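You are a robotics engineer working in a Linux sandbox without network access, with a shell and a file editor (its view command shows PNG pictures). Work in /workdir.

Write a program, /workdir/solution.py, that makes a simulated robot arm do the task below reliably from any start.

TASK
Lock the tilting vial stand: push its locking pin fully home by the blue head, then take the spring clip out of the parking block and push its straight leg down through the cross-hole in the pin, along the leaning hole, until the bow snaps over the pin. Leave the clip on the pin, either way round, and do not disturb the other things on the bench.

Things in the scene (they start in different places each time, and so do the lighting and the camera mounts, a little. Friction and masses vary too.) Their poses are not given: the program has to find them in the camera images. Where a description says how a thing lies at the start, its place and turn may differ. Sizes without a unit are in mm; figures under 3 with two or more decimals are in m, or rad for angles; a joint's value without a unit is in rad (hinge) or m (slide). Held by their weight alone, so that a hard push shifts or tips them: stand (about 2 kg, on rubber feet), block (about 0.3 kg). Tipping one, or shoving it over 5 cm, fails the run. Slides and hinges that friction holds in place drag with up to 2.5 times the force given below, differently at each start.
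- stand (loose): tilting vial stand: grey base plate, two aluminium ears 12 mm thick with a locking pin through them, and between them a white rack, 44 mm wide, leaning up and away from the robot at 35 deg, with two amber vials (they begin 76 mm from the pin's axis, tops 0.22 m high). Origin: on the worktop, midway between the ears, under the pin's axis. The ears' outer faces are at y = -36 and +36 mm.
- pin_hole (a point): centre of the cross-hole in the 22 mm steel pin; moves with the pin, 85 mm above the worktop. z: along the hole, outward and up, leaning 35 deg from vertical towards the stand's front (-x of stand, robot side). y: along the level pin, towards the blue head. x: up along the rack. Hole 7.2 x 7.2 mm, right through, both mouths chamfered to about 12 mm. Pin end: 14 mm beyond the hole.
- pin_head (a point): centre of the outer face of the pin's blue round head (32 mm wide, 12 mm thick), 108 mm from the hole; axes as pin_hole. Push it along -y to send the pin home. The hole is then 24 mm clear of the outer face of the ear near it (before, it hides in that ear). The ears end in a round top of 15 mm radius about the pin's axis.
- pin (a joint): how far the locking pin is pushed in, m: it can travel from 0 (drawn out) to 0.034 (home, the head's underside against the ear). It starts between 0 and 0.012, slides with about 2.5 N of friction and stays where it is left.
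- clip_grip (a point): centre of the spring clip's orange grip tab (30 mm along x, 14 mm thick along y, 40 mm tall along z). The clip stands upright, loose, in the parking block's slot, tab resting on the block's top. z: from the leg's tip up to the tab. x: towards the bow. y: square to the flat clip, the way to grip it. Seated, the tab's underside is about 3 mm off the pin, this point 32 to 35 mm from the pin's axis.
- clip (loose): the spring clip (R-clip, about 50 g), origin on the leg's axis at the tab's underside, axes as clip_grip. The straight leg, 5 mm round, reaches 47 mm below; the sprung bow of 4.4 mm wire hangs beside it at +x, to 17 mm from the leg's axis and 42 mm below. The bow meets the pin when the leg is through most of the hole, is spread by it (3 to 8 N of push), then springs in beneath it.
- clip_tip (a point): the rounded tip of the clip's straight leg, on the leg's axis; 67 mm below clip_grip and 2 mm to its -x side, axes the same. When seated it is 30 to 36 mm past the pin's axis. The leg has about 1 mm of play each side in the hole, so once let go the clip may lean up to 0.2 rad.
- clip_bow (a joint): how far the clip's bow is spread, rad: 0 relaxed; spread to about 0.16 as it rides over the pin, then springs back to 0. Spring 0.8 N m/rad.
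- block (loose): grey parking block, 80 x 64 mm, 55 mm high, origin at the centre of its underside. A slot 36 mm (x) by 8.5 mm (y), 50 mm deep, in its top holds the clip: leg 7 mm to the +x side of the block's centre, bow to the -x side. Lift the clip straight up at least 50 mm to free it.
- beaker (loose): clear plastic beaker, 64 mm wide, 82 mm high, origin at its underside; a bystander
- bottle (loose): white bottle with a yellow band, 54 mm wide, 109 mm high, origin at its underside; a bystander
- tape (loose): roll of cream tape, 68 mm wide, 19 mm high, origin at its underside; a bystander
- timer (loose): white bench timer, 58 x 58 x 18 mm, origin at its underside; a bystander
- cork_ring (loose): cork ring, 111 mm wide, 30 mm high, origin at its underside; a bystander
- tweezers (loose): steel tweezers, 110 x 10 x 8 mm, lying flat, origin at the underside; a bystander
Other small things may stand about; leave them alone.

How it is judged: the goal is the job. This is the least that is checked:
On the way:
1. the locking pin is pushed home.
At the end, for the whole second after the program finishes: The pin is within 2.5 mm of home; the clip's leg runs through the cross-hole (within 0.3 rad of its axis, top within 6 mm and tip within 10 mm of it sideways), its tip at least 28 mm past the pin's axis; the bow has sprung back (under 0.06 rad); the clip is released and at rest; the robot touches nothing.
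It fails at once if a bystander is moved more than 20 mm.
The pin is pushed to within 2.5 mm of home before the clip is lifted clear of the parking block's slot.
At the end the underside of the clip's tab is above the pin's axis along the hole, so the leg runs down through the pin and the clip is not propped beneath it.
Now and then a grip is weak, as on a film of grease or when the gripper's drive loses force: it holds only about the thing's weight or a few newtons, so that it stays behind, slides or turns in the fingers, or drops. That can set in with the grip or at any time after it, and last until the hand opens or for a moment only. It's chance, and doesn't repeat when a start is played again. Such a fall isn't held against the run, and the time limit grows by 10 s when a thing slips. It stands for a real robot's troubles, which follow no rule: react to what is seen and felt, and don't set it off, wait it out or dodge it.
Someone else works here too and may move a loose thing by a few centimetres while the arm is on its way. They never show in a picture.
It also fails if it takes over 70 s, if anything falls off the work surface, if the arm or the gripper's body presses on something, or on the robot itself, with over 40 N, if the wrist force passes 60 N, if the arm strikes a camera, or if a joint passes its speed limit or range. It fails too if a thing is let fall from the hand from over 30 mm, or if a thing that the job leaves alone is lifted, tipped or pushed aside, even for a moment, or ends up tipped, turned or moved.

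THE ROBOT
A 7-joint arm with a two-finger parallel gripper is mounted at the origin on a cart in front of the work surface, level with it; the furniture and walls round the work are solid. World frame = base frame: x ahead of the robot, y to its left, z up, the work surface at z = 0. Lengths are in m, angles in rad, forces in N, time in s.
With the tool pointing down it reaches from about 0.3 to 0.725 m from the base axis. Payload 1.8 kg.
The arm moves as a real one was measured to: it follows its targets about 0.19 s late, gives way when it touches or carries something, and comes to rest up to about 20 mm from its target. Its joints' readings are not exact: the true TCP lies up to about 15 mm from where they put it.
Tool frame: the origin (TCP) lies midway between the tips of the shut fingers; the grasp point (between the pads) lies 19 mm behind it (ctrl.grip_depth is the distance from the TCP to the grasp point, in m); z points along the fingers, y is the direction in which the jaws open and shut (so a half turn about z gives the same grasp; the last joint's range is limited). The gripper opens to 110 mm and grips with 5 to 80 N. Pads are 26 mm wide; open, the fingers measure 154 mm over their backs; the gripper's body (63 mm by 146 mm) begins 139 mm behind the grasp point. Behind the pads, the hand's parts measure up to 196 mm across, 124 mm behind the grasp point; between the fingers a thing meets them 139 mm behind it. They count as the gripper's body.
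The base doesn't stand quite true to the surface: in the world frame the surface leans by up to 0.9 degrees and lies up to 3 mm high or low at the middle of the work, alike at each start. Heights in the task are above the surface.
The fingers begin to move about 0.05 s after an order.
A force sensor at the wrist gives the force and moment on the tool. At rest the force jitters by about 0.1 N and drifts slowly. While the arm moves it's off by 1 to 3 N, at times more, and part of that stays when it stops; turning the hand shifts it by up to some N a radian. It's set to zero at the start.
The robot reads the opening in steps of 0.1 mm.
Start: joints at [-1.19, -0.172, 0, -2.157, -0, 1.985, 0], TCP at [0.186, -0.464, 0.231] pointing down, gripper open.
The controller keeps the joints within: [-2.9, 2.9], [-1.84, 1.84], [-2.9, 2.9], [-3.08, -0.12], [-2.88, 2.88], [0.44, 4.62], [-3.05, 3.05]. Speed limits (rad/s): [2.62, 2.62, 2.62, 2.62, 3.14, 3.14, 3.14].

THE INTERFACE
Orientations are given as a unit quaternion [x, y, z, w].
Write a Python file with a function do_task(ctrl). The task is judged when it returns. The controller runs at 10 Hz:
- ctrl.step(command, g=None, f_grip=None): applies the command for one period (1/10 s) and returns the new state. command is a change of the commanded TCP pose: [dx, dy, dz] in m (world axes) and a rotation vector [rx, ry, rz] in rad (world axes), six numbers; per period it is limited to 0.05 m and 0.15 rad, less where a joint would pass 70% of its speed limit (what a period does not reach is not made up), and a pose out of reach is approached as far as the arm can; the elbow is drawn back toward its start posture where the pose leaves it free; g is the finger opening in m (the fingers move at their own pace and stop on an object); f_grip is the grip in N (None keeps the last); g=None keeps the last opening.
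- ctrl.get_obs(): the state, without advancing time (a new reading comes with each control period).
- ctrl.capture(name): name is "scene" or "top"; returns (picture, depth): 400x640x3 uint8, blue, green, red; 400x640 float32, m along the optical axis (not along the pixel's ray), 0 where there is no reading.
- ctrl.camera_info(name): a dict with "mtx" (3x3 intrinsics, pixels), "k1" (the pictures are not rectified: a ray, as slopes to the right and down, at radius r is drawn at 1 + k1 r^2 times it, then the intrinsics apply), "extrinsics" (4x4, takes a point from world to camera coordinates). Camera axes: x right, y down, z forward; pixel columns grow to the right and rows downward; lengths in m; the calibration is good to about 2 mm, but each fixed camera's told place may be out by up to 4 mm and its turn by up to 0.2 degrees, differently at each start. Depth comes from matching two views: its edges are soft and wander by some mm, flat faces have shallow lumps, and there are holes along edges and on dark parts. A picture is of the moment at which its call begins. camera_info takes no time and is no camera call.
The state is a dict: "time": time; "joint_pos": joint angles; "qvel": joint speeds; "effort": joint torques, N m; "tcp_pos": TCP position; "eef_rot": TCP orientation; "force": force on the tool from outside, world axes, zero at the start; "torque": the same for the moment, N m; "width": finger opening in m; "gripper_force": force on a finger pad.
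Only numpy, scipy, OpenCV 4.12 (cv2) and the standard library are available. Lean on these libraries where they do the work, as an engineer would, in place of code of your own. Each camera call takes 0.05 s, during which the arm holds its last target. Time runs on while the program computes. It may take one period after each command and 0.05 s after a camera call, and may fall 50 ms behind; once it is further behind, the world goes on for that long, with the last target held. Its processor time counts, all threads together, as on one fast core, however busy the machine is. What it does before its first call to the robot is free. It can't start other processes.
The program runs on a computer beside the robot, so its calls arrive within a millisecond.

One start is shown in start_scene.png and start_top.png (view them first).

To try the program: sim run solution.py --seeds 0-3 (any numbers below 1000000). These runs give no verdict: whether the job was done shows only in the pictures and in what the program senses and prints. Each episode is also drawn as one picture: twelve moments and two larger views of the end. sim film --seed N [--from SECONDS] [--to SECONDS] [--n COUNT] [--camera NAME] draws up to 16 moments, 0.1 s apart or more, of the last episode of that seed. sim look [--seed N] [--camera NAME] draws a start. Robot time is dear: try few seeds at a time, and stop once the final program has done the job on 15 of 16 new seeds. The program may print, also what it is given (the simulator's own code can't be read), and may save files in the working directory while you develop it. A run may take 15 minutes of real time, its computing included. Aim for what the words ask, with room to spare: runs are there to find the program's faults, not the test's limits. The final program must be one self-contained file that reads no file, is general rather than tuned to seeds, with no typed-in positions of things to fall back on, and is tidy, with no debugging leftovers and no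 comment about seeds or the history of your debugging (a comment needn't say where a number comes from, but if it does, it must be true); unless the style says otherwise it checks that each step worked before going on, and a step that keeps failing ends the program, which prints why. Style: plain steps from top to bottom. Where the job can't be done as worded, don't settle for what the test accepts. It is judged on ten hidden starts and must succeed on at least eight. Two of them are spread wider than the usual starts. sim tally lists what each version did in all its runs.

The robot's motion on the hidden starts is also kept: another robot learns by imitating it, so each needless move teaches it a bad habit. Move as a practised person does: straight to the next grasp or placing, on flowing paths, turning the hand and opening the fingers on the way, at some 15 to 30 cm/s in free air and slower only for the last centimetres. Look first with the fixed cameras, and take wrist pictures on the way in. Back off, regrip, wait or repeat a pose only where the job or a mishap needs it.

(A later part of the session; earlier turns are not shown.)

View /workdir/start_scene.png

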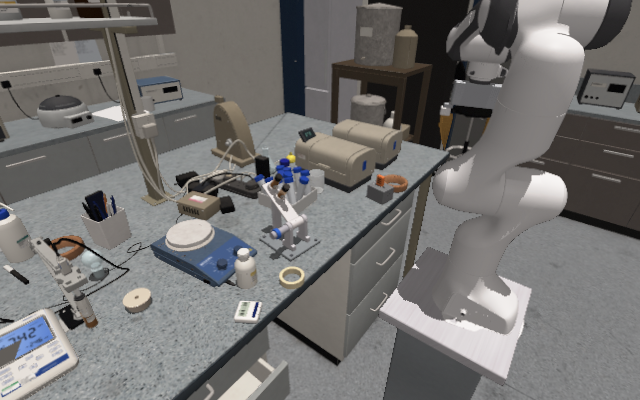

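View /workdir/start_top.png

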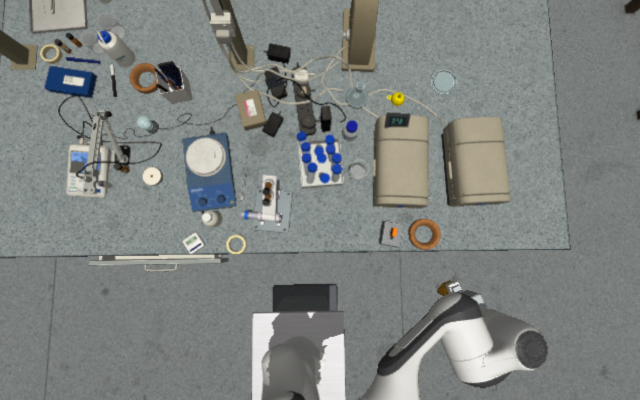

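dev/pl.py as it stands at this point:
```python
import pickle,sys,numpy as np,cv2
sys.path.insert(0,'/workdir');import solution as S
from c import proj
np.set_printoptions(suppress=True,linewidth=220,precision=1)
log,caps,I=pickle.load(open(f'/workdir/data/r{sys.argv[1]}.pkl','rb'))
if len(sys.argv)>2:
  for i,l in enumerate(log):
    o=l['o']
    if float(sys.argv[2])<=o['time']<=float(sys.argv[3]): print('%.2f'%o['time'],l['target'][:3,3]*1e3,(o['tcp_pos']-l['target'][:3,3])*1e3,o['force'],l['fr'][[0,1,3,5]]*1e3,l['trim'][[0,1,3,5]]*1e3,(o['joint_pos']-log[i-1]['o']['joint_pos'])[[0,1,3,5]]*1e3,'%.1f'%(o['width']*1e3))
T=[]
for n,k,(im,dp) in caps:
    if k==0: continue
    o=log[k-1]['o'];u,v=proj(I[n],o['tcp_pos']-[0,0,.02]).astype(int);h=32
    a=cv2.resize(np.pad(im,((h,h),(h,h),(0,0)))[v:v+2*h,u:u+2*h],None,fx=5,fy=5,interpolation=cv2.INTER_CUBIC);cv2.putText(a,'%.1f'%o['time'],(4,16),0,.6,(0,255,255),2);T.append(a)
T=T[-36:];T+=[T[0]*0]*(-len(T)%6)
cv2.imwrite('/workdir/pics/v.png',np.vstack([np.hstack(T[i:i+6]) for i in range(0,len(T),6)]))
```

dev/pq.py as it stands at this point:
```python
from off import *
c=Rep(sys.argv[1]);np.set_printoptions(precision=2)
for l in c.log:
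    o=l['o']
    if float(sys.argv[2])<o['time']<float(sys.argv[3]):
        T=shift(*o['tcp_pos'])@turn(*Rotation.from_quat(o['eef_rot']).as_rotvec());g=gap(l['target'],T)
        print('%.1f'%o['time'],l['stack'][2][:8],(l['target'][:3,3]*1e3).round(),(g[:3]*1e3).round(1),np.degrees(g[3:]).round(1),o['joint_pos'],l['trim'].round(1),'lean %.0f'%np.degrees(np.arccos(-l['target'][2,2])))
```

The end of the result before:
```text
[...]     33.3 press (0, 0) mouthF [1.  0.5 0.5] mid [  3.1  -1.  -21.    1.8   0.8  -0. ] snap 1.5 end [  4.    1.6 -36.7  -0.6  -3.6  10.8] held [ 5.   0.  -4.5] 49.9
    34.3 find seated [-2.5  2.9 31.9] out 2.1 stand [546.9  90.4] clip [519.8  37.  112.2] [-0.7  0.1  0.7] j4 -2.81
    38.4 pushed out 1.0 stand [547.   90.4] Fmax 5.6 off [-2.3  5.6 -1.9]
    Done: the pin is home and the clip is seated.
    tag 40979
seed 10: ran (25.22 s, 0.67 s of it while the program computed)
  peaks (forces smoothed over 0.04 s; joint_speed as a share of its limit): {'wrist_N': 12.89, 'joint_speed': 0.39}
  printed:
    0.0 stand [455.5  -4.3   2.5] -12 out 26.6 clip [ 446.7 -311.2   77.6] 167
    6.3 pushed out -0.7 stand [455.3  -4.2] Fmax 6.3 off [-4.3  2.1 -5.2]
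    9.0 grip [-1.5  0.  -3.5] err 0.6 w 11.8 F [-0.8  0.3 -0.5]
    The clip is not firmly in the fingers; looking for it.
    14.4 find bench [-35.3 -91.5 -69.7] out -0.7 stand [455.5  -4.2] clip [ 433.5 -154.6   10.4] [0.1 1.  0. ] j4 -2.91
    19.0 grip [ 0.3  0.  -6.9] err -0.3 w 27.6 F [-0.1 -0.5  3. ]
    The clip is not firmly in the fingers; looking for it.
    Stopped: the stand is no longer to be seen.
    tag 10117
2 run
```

```bash
cd /workdir; python3 dev/pl.py 40979; cp pics/v.png pics/w.png; python3 dev/pl.py 10117; python3 dev/pq.py 10117 17 25 | cut -c1-110; python3 - <<'E'
import pickle,numpy as np
np.set_printoptions(precision=1,suppress=True)
for l in pickle.load(open('data/r10117.pkl','rb'))[0]:
    if 20.5<l['o']['time']<23.5:print(round(l['o']['time'],1),l['stack'][2:4],l['o']['tcp_pos']*1e3,l['o']['force']-l['bias'],round(l['o']['width']*1e3))
E
tail -n 5 data/r10117.txt; sim film --seed 9 --from 19 --to 39 --n 16
```

View /workdir/pics/w.png

View /workdir/pics/v.png

```text
17.1 go [ 434. -165.   71.] [-1.3  0.4 35.4] [ 0.4  0.1 -0.4] [-0.21 -0.14 -0.16 -2.46 -0.02  2.32 -1.85] [ 0.
17.2 go [ 434. -165.   61.] [-2.4  1.3 24.6] [ 0.4  0.3 -0.2] [-0.21 -0.1  -0.16 -2.48 -0.02  2.37 -1.86] [ 0.
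17.3 go [ 434. -165.   55.] [-3.4  2.2 14.8] [ 0.4  0.6 -0.1] [-0.21 -0.07 -0.16 -2.49 -0.01  2.41 -1.87] [ 0.
17.4 go [ 435. -165.   45.] [-4.2  2.6 10.1] [0.4 0.8 0. ] [-0.21 -0.03 -0.16 -2.49 -0.    2.45 -1.87] [ 0.  -
17.5 go [ 436. -165.   35.] [-3.6  2.4 15.1] [0.4 0.7 0.1] [-0.21 -0.02 -0.15 -2.5  -0.    2.46 -1.87] [ 0.  -
17.6 go [ 436. -164.   28.] [-2.4  2.5 16.7] [0.3 0.4 0.1] [-0.21 -0.01 -0.15 -2.5   0.    2.48 -1.87] [ 0.  -
17.7 go [ 437. -164.   23.] [-1.9  3.  14.5] [0.3 0.3 0.1] [-0.21  0.01 -0.15 -2.5   0.01  2.5  -1.87] [-0.  -
17.8 go [ 437. -164.   20.] [-2.   3.4 10.4] [0.3 0.4 0.1] [-0.21  0.03 -0.14 -2.5   0.01  2.52 -1.88] [-0.  -
17.9 go [ 437. -164.   17.] [-1.9  3.7  6.6] [0.3 0.5 0.1] [-0.22  0.04 -0.13 -2.51  0.01  2.54 -1.88] [-0.  -
18.0 go [ 437. -164.   15.] [-1.7  3.7  4.6] [0.3 0.5 0.1] [-0.22  0.05 -0.13 -2.51  0.02  2.55 -1.88] [-0.1 -
18.1 go [ 437. -164.   12.] [-1.3  3.2  4.2] [0.2 0.5 0.1] [-0.23  0.06 -0.13 -2.51  0.02  2.56 -1.88] [-0.1 -
18.2 go [ 437. -164.   10.] [-0.7  2.2  4.7] [0.2 0.4 0.1] [-0.23  0.07 -0.12 -2.51  0.02  2.57 -1.88] [-0.2 -
18.3 go [ 437. -164.    7.] [-0.3  1.   5.5] [0.2 0.2 0. ] [-0.24  0.07 -0.12 -2.51  0.02  2.57 -1.88] [-0.3 -
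18.4 go [ 437. -164.    5.] [-0.1  0.   6. ] [0.1 0.1 0. ] [-0.24  0.08 -0.12 -2.51  0.02  2.58 -1.88] [-0.3 -
18.5 go [ 437. -164.    2.] [-0.4 -0.4  5.9] [ 0.1  0.1 -0. ] [-0.24  0.08 -0.11 -2.51  0.02  2.59 -1.88] [-0.
18.6 go [ 437. -164.   -0.] [-0.2 -0.3  6.7] [ 0.1  0.  -0. ] [-0.25  0.09 -0.11 -2.51  0.02  2.6  -1.88] [-0.
18.7 go [ 437. -164.    8.] [ 0.  0. -1.] [ 0. -0. -0.] [-0.25  0.09 -0.11 -2.51  0.02  2.6  -1.88] [-0.3 -0.8
18.8 close_on [ 437. -164.    8.] [ 0.3 -0.2 -0.5] [ 0.  -0.1 -0. ] [-0.25  0.09 -0.1  -2.51  0.02  2.6  -1.88
18.9 close_on [ 437. -164.    8.] [ 0.4 -0.  -0.4] [ 0.  -0.1 -0. ] [-0.26  0.09 -0.1  -2.51  0.02  2.6  -1.88
19.0 close_on [ 437. -164.    8.] [ 0.4 -0.  -0.4] [ 0.  -0.1 -0. ] [-0.26  0.09 -0.1  -2.51  0.02  2.6  -1.88
19.1 go [ 437. -164.   14.] [ 0.5 -0.  -6.4] [ 0.  -0.1 -0. ] [-0.26  0.09 -0.1  -2.51  0.02  2.6  -1.88] [-0.
19.2 go [ 437. -164.   26.] [ -0.2   0.4 -18. ] [ 0.1  0.  -0. ] [-0.26  0.08 -0.1  -2.51  0.02  2.59 -1.88] [
19.3 go [ 437. -164.   44.] [ -2.    2.2 -32.7] [0.4 0.5 0.1] [-0.26  0.08 -0.09 -2.51  0.02  2.57 -1.88] [-0.
19.4 go [ 437. -164.   68.] [ -1.4   3.1 -46.9] [0.6 0.8 0.2] [-0.26  0.06 -0.09 -2.49  0.02  2.53 -1.88] [-0.
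19.5 go [ 437. -164.   88.] [  1.    2.8 -49.8] [0.7 0.9 0.4] [-0.26  0.02 -0.09 -2.48  0.01  2.48 -1.88] [-0.
19.6 go [ 437. -164.  103.] [  3.7   2.2 -41.3] [0.8 0.7 0.5] [-0.27 -0.02 -0.09 -2.46  0.01  2.42 -1.88] [-0.
19.7 go [ 437. -164.  112.] [  5.2   1.7 -27.7] [0.8 0.4 0.5] [-0.27 -0.07 -0.09 -2.44  0.01  2.37 -1.88] [-0.
19.8 go [ 441. -159.  120.] [  1.8  -3.  -17.1] [0.7 0.1 0.5] [-0.27 -0.1  -0.08 -2.43  0.    2.32 -1.88] [-0.
19.9 go [ 447. -150.  126.] [ -5.4 -10.7 -10.7] [ 0.7 -0.1  0.4] [-0.28 -0.13 -0.08 -2.43  0.    2.29 -1.87] [
20.0 go [ 457. -136.  130.] [-13.8 -19.5  -7.1] [ 0.6 -0.2  0.2] [-0.28 -0.14 -0.07 -2.42  0.    2.27 -1.86] [
20.1 go [ 470. -117.  132.] [-22.1 -29.5  -4.1] [ 0.5 -0.1  0.1] [-0.28 -0.14 -0.05 -2.41  0.    2.26 -1.84] [
20.2 go [486. -95. 131.] [-30.2 -39.3   0.6] [ 0.3 -0.2 -0. ] [-0.27 -0.14 -0.02 -2.39  0.    2.25 -1.81] [-0.
20.3 go [502. -72. 130.] [-34.  -44.1   4. ] [ 0.  -0.4 -0. ] [-0.25 -0.13  0.01 -2.37  0.    2.25 -1.76] [-0.
20.4 go [519. -49. 129.] [-34.9 -44.7   5.2] [-0.1 -0.5  0. ] [-0.23 -0.1   0.04 -2.34  0.    2.24 -1.72] [-0.
20.5 go [535. -26. 128.] [-34.9 -43.1   5. ] [-0.2 -0.5  0.1] [-0.2  -0.06  0.06 -2.3   0.    2.24 -1.67] [-0.
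20.6 go [551.  -3. 127.] [-39.5 -51.4   4.3] [-0.6 -0.  -0.2] [-0.18 -0.02  0.08 -2.26 -0.01  2.22 -1.62] [-0.
20.7 go [567.  20. 127.] [-41.4 -59.2   3.3] [-0.6  0.1 -0.4] [-0.16  0.02  0.09 -2.21 -0.02  2.22 -1.59] [-0.
20.8 go [581.  39. 126.] [-40.7 -62.8   3.1] [-1.1  0.3 -0.2] [-0.14  0.06  0.1  -2.16 -0.03  2.2  -1.55] [-0.
20.9 go [592.  55. 125.] [-36.7 -60.1   2.8] [-1.5  0.4  0.1] [-0.11  0.11  0.12 -2.1  -0.05  2.19 -1.5 ] [-0.
21.0 go [600.  67. 125.] [-30.1 -51.    2.1] [-1.6  0.4  0.3] [-0.08  0.15  0.12 -2.04 -0.06  2.17 -1.47] [-0.
21.1 go [606.  74. 125.] [-22.3 -39.4   1.1] [-1.4  0.3  0.4] [-0.05  0.19  0.13 -1.99 -0.06  2.16 -1.44] [-0.
21.2 go [610.  80. 119.] [-15.8 -29.4   5.6] [-1.3  0.1  0.3] [-0.03  0.22  0.13 -1.95 -0.06  2.15 -1.42] [-0.
21.3 go [611.  82. 109.] [-11.2 -22.7  12.7] [-1.3  0.1 -0.1] [-0.02  0.25  0.13 -1.92 -0.06  2.15 -1.4 ] [-0.
21.4 go [612.  83.  99.] [ -7.7 -20.1  18.7] [-1.3  0.2  0.1] [-0.01  0.27  0.13 -1.91 -0.07  2.15 -1.4 ] [-0.
21.5 go [612.  83.  89.] [ -5.  -20.4  22.8] [-1.2  0.   0.1] [-0.01  0.28  0.13 -1.9  -0.07  2.16 -1.4 ] [-0.
21.6 go [612.  83.  79.] [ -2.2 -20.7  25.3] [-1.1 -0.1 -0.1] [-0.01  0.29  0.13 -1.9  -0.07  2.18 -1.4 ] [ 0.
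21.7 go [612.  84.  69.] [  0.2 -21.1  26.4] [-1.1 -0.3 -0.2] [-0.    0.31  0.12 -1.91 -0.07  2.2  -1.4 ] [ 0.
21.8 go [613.  84.  59.] [  2.2 -21.6  26.2] [-1.1 -0.4 -0.2] [ 0.    0.33  0.12 -1.91 -0.07  2.23 -1.4 ] [ 0.
21.9 go [613.  85.  49.] [  3.5 -22.2  25.6] [-1.1 -0.5 -0.3] [ 0.01  0.34  0.11 -1.91 -0.07  2.25 -1.4 ] [ 0.
22.0 go [613.  85.  39.] [  4.1 -23.1  25.8] [-1.1 -0.5 -0.4] [ 0.01  0.36  0.1  -1.92 -0.07  2.27 -1.4 ] [ 0.
22.1 go [613.  85.  30.] [  4.8 -22.5  25.9] [-1.  -0.6 -0.4] [ 0.02  0.38  0.1  -1.92 -0.07  2.29 -1.4 ] [ 0.
22.2 go [614.  85.  24.] [  4.7 -21.6  21.6] [-1.  -0.6 -0.4] [ 0.02  0.39  0.09 -1.92 -0.07  2.31 -1.4 ] [ 0.
22.3 go [614.  86.  19.] [  3.8 -20.4  15.2] [-1.  -0.4 -0.3] [ 0.03  0.41  0.09 -1.93 -0.07  2.33 -1.4 ] [ 0.
22.4 go [614.  86.  16.] [  5.8 -20.8  11.8] [-1.  -0.7 -0.4] [ 0.03  0.42  0.09 -1.93 -0.07  2.34 -1.4 ] [ 0.
22.5 go [614.  86.  14.] [  7.3 -19.3  10.5] [-0.9 -0.9 -0.3] [ 0.03  0.43  0.08 -1.93 -0.07  2.36 -1.4 ] [ 0.
22.6 go [614.  86.  11.] [  7.3 -17.7  10.3] [-0.9 -0.9 -0.1] [ 0.04  0.44  0.08 -1.93 -0.07  2.36 -1.4 ] [ 0.
22.7 let_go [621.  68.  22.] [ 1.1 -0.8 -0.2] [-0.1 -0.2 -0. ] [ 0.04  0.44  0.08 -1.93 -0.07  2.36 -1.4 ] [ 0
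22.8 let_go [621.  68.  22.] [ 3.6 -3.  -1.4] [-0.2 -0.5 -0.2] [ 0.05  0.44  0.07 -1.93 -0.07  2.37 -1.4 ] [ 1
22.9 go [621.  68.  28.] [ 2.3 -2.2 -8.5] [-0.2 -0.4 -0.1] [ 0.05  0.44  0.07 -1.93 -0.07  2.37 -1.4 ] [ 1.1 -
23.0 go [622.  67.  40.] [  1.9  -2.1 -20.2] [-0.2 -0.3 -0.1] [ 0.05  0.44  0.07 -1.93 -0.07  2.37 -1.4 ] [ 1.
23.1 go [623.  67.  56.] [ -0.2  -1.4 -33.7] [-0.   0.2 -0.1] [ 0.05  0.44  0.07 -1.92 -0.07  2.36 -1.41] [ 1.
23.2 go [623.  67.  67.] [ -1.2  -0.3 -35.5] [0.2 0.7 0.1] [ 0.05  0.42  0.07 -1.91 -0.06  2.33 -1.42] [ 1.2 -
23.3 go [623.  67.  75.] [  0.4   0.3 -27.9] [0.4 0.7 0.2] [ 0.05  0.4   0.07 -1.9  -0.05  2.3  -1.42] [ 1.2 -
23.4 go [624.  66.  80.] [  1.8   0.8 -17.6] [0.5 0.4 0.1] [ 0.05  0.38  0.07 -1.89 -0.05  2.28 -1.43] [ 1.2 -
23.5 go [624.  66.  84.] [ 1.8  2.6 -9. ] [0.7 0.3 0. ] [ 0.05  0.36  0.07 -1.89 -0.04  2.26 -1.43] [ 1.2 -1.1
23.8 do_task [626.  69.  75.] [-0.7  0.3  9.6] [-0.1 -0.2  0.1] [ 0.05  0.34  0.07 -1.89 -0.04  2.24 -1.43] [ 
23.9 do_task [626.  69.  75.] [-0.9  0.5  9.2] [ 0.1 -0.1  0.1] [ 0.05  0.34  0.07 -1.89 -0.04  2.24 -1.43] [ 
20.5 ['go', 'take_from_bench'] [499.8 -69.1 133.3] [ 0.9 -0.4 -0.5] 28
20.6 ['go', 'take_from_bench'] [511.4 -54.6 131.8] [-1.7 -8.4 -1.4] 28
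20.7 ['go', 'take_from_bench'] [525.7 -39.5 130. ] [-1.2 -9.2 -0.7] 28
20.8 ['go', 'take_from_bench'] [540.3 -23.5 129. ] [ -1.9 -10.   -0.6] 28
20.9 ['go', 'take_from_bench'] [555.6  -4.6 128.2] [-1.8 -8.4 -0.9] 28
21.0 ['go', 'take_from_bench'] [570.3  15.7 127. ] [-0.4 -6.6 -0.3] 28
21.1 ['go', 'take_from_bench'] [583.4  34.9 125.7] [-0.  -5.3  0.4] 28
21.2 ['go', 'take_from_bench'] [594.   50.9 124.5] [-0.5 -5.6  0.2] 28
21.3 ['go', 'take_from_bench'] [600.2  59.7 122.1] [-0.  -5.8  1.4] 28
21.4 ['go', 'touch_down'] [604.   62.6 118. ] [-0.2 -6.9  3.7] 28
21.5 ['go', 'touch_down'] [606.9  62.7 112.2] [ 0.5 -7.1  2.8] 28
21.6 ['go', 'touch_down'] [609.9  62.8 104.8] [-0.1 -6.8  3.8] 28
21.7 ['go', 'touch_down'] [612.7  62.7  95.8] [ 1.2 -7.6  3.1] 28
21.8 ['go', 'touch_down'] [614.9  62.6  85.7] [ 1.8 -8.2  2.7] 28
21.9 ['go', 'touch_down'] [616.4  62.4  75. ] [ 1.6 -9.4  4.4] 28
22.0 ['go', 'touch_down'] [617.3  61.8  65.3] [ 1.6 -8.1  2.6] 28
22.1 ['go', 'touch_down'] [618.2  62.7  56.1] [ 2. -9.  4.] 28
22.2 ['go', 'touch_down'] [618.3  63.9  45.5] [ 1.9 -7.5  1.6] 28
22.3 ['go', 'touch_down'] [617.5  65.2  34.7] [  2.5 -10.    4.4] 28
22.4 ['go', 'touch_down'] [619.5  65.   28.2] [ 5.2 -7.9  4. ] 28
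22.5 ['go', 'touch_down'] [621.1  66.4  24.5] [1.8 0.5 0.1] 28
22.6 ['go', 'touch_down'] [621.1  68.   21.8] [ 0.8 -3.1  6.4] 28
22.7 ['let_go', 'lock_stand'] [622.2  67.2  21.6] [ 4.4 -0.4 -2.3] 37
22.8 ['let_go', 'lock_stand'] [624.7  65.   20.4] [-2.7  7.1 -3.6] 50
22.9 ['go', 'let_go'] [623.7  65.6  19.3] [-0.4  4.2 -3. ] 51
23.0 ['go', 'let_go'] [623.8  65.4  19.6] [-1.3  5.7 -4.7] 51
23.1 ['go', 'let_go'] [622.4  65.6  22.3] [-2.   4.6 -6. ] 51
23.2 ['go', 'let_go'] [621.9  66.4  31.7] [-2.7  6.5 -5.6] 51
23.3 ['go', 'let_go'] [623.8  66.8  47. ] [-1.5  4.9 -3.8] 52
23.4 ['go', 'let_go'] [625.5  67.2  62.5] [-3.1  7.4 -3.1] 52
14.4 find bench [-35.3 -91.5 -69.7] out -0.7 stand [455.5  -4.2] clip [ 433.5 -154.6   10.4] [0.1 1.  0. ] j4 -2.91
17.3 find_hand [-3.1 -1.5 -0.1] {'all': 0.81}
19.0 grip [ 0.3  0.  -6.9] err -0.3 w 27.6 F [-0.1 -0.5  3. ]
23.5 fit_stand [  3.2  -0.  -10.1   0. ] {'head': 0.0, 'all': 0.21}
23.5 fit_stand [1.8 3.  9.  0.2] {'head': 0.08, 'all': 0.28}
picture: /workdir/pics/part_2_9.png
```

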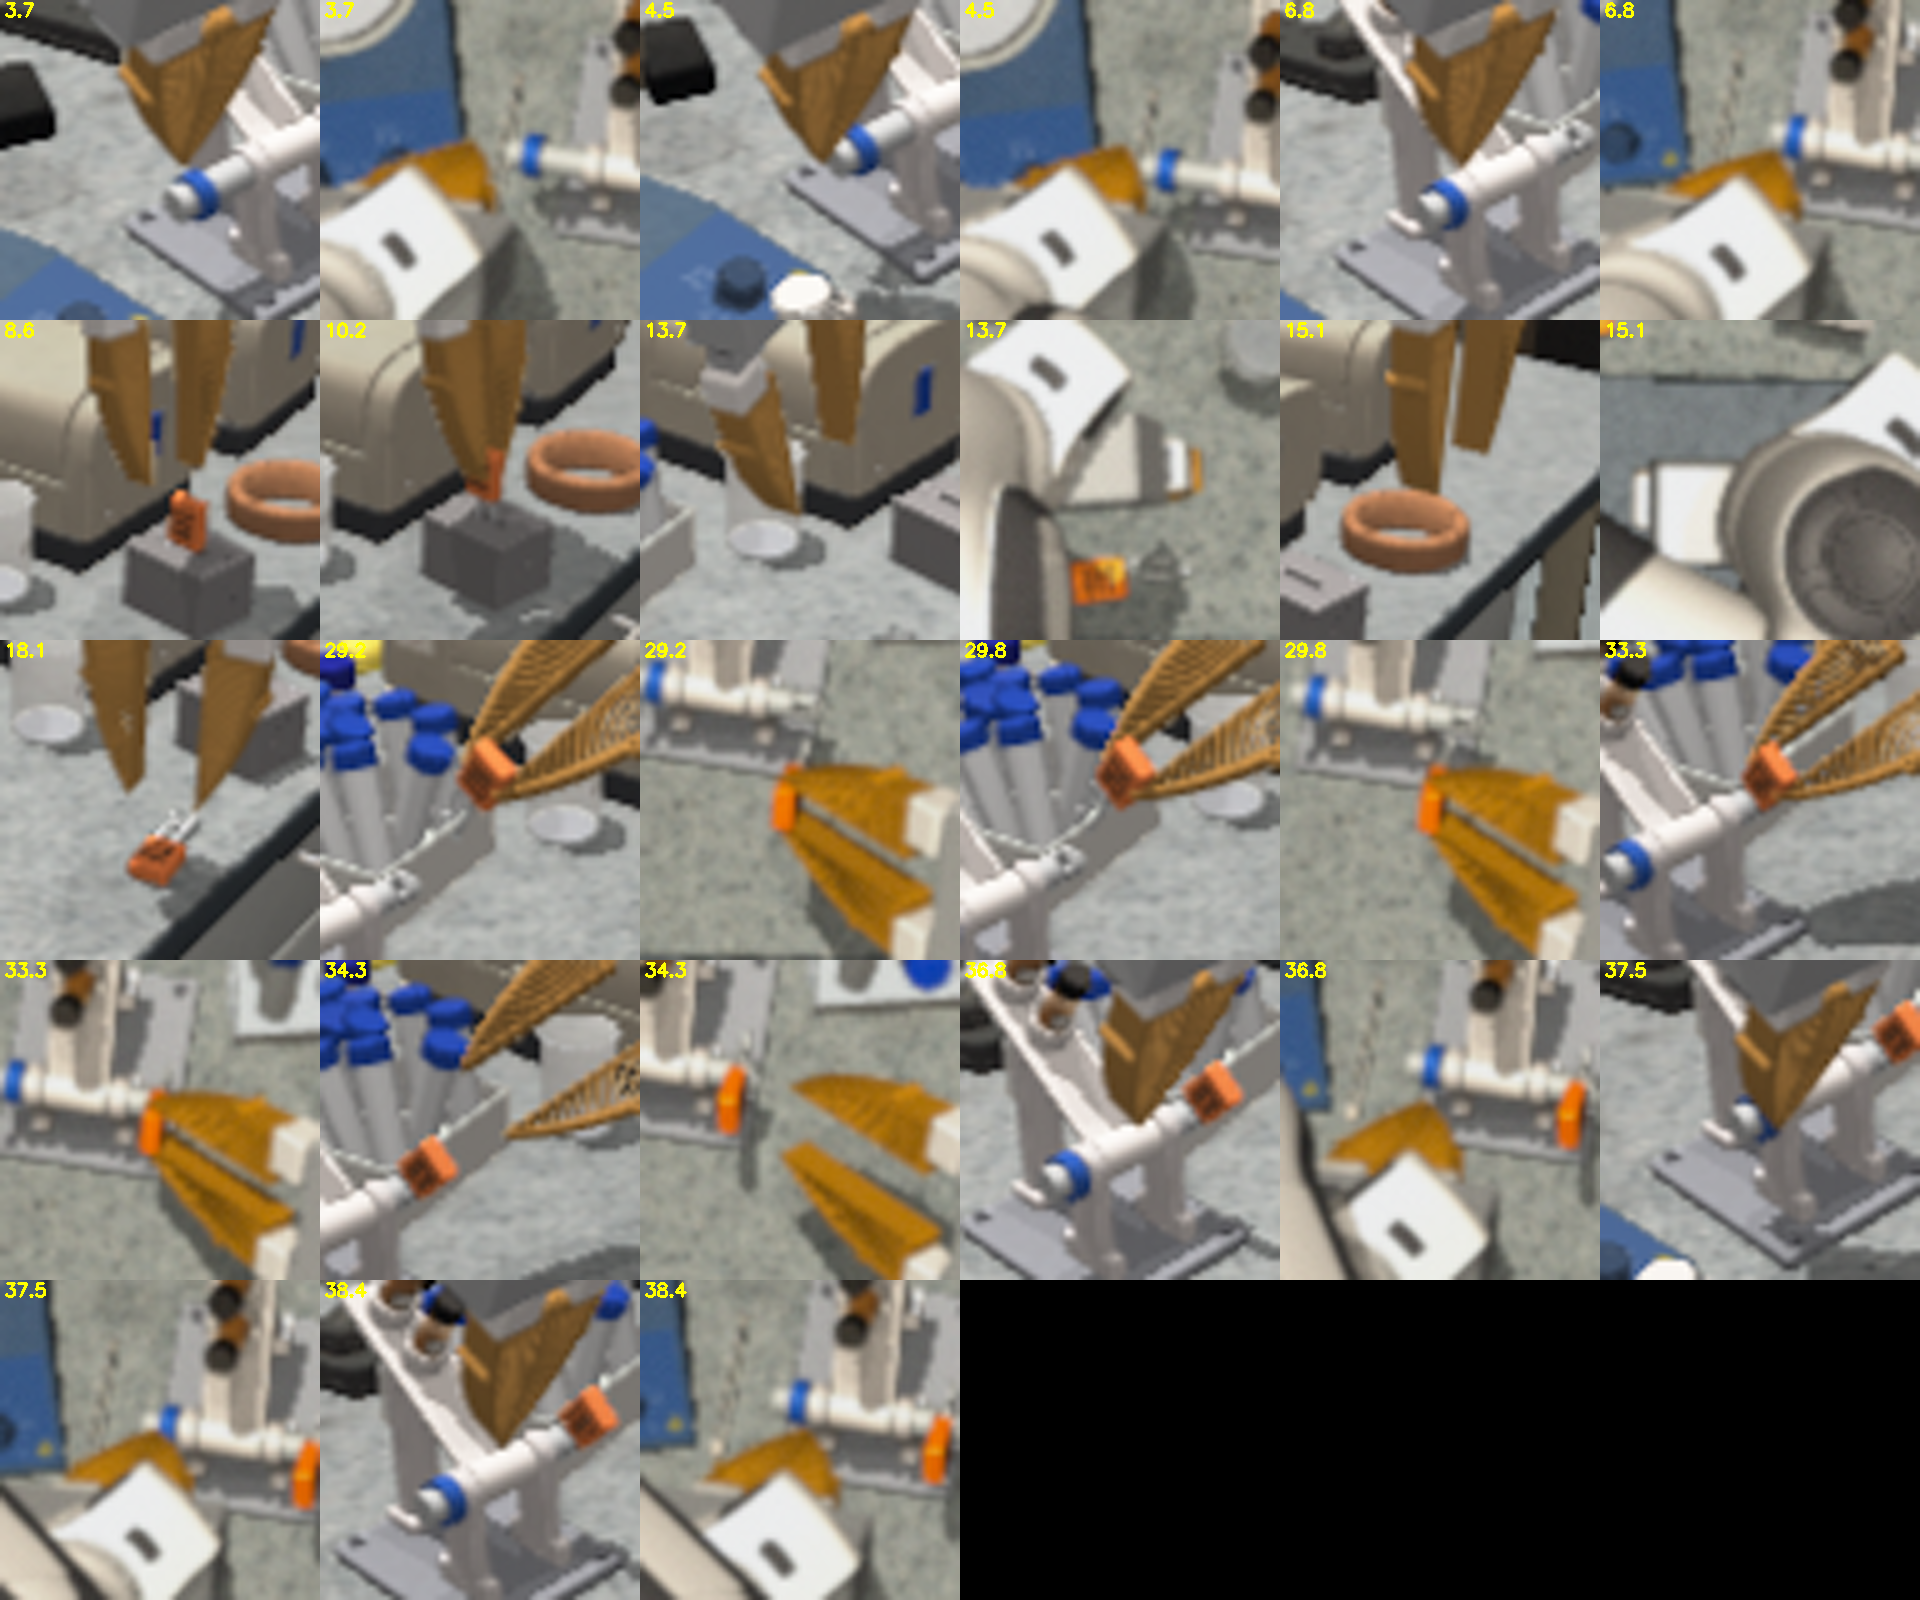

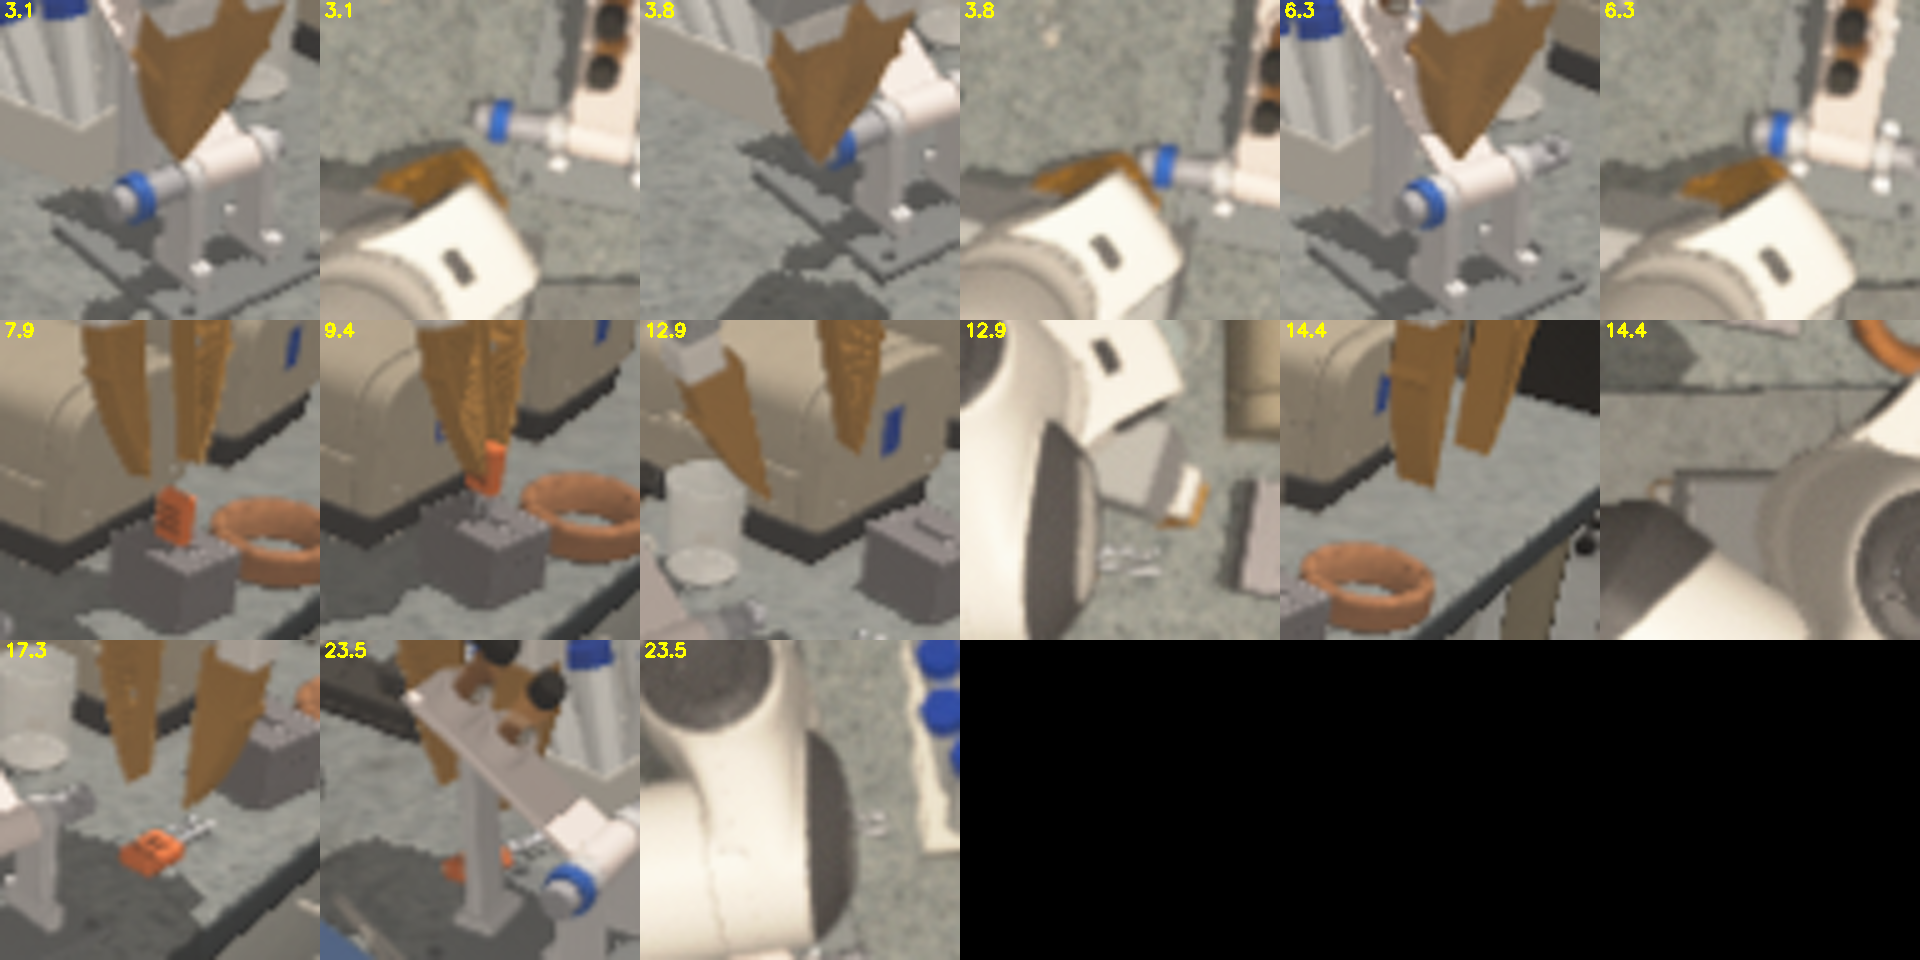

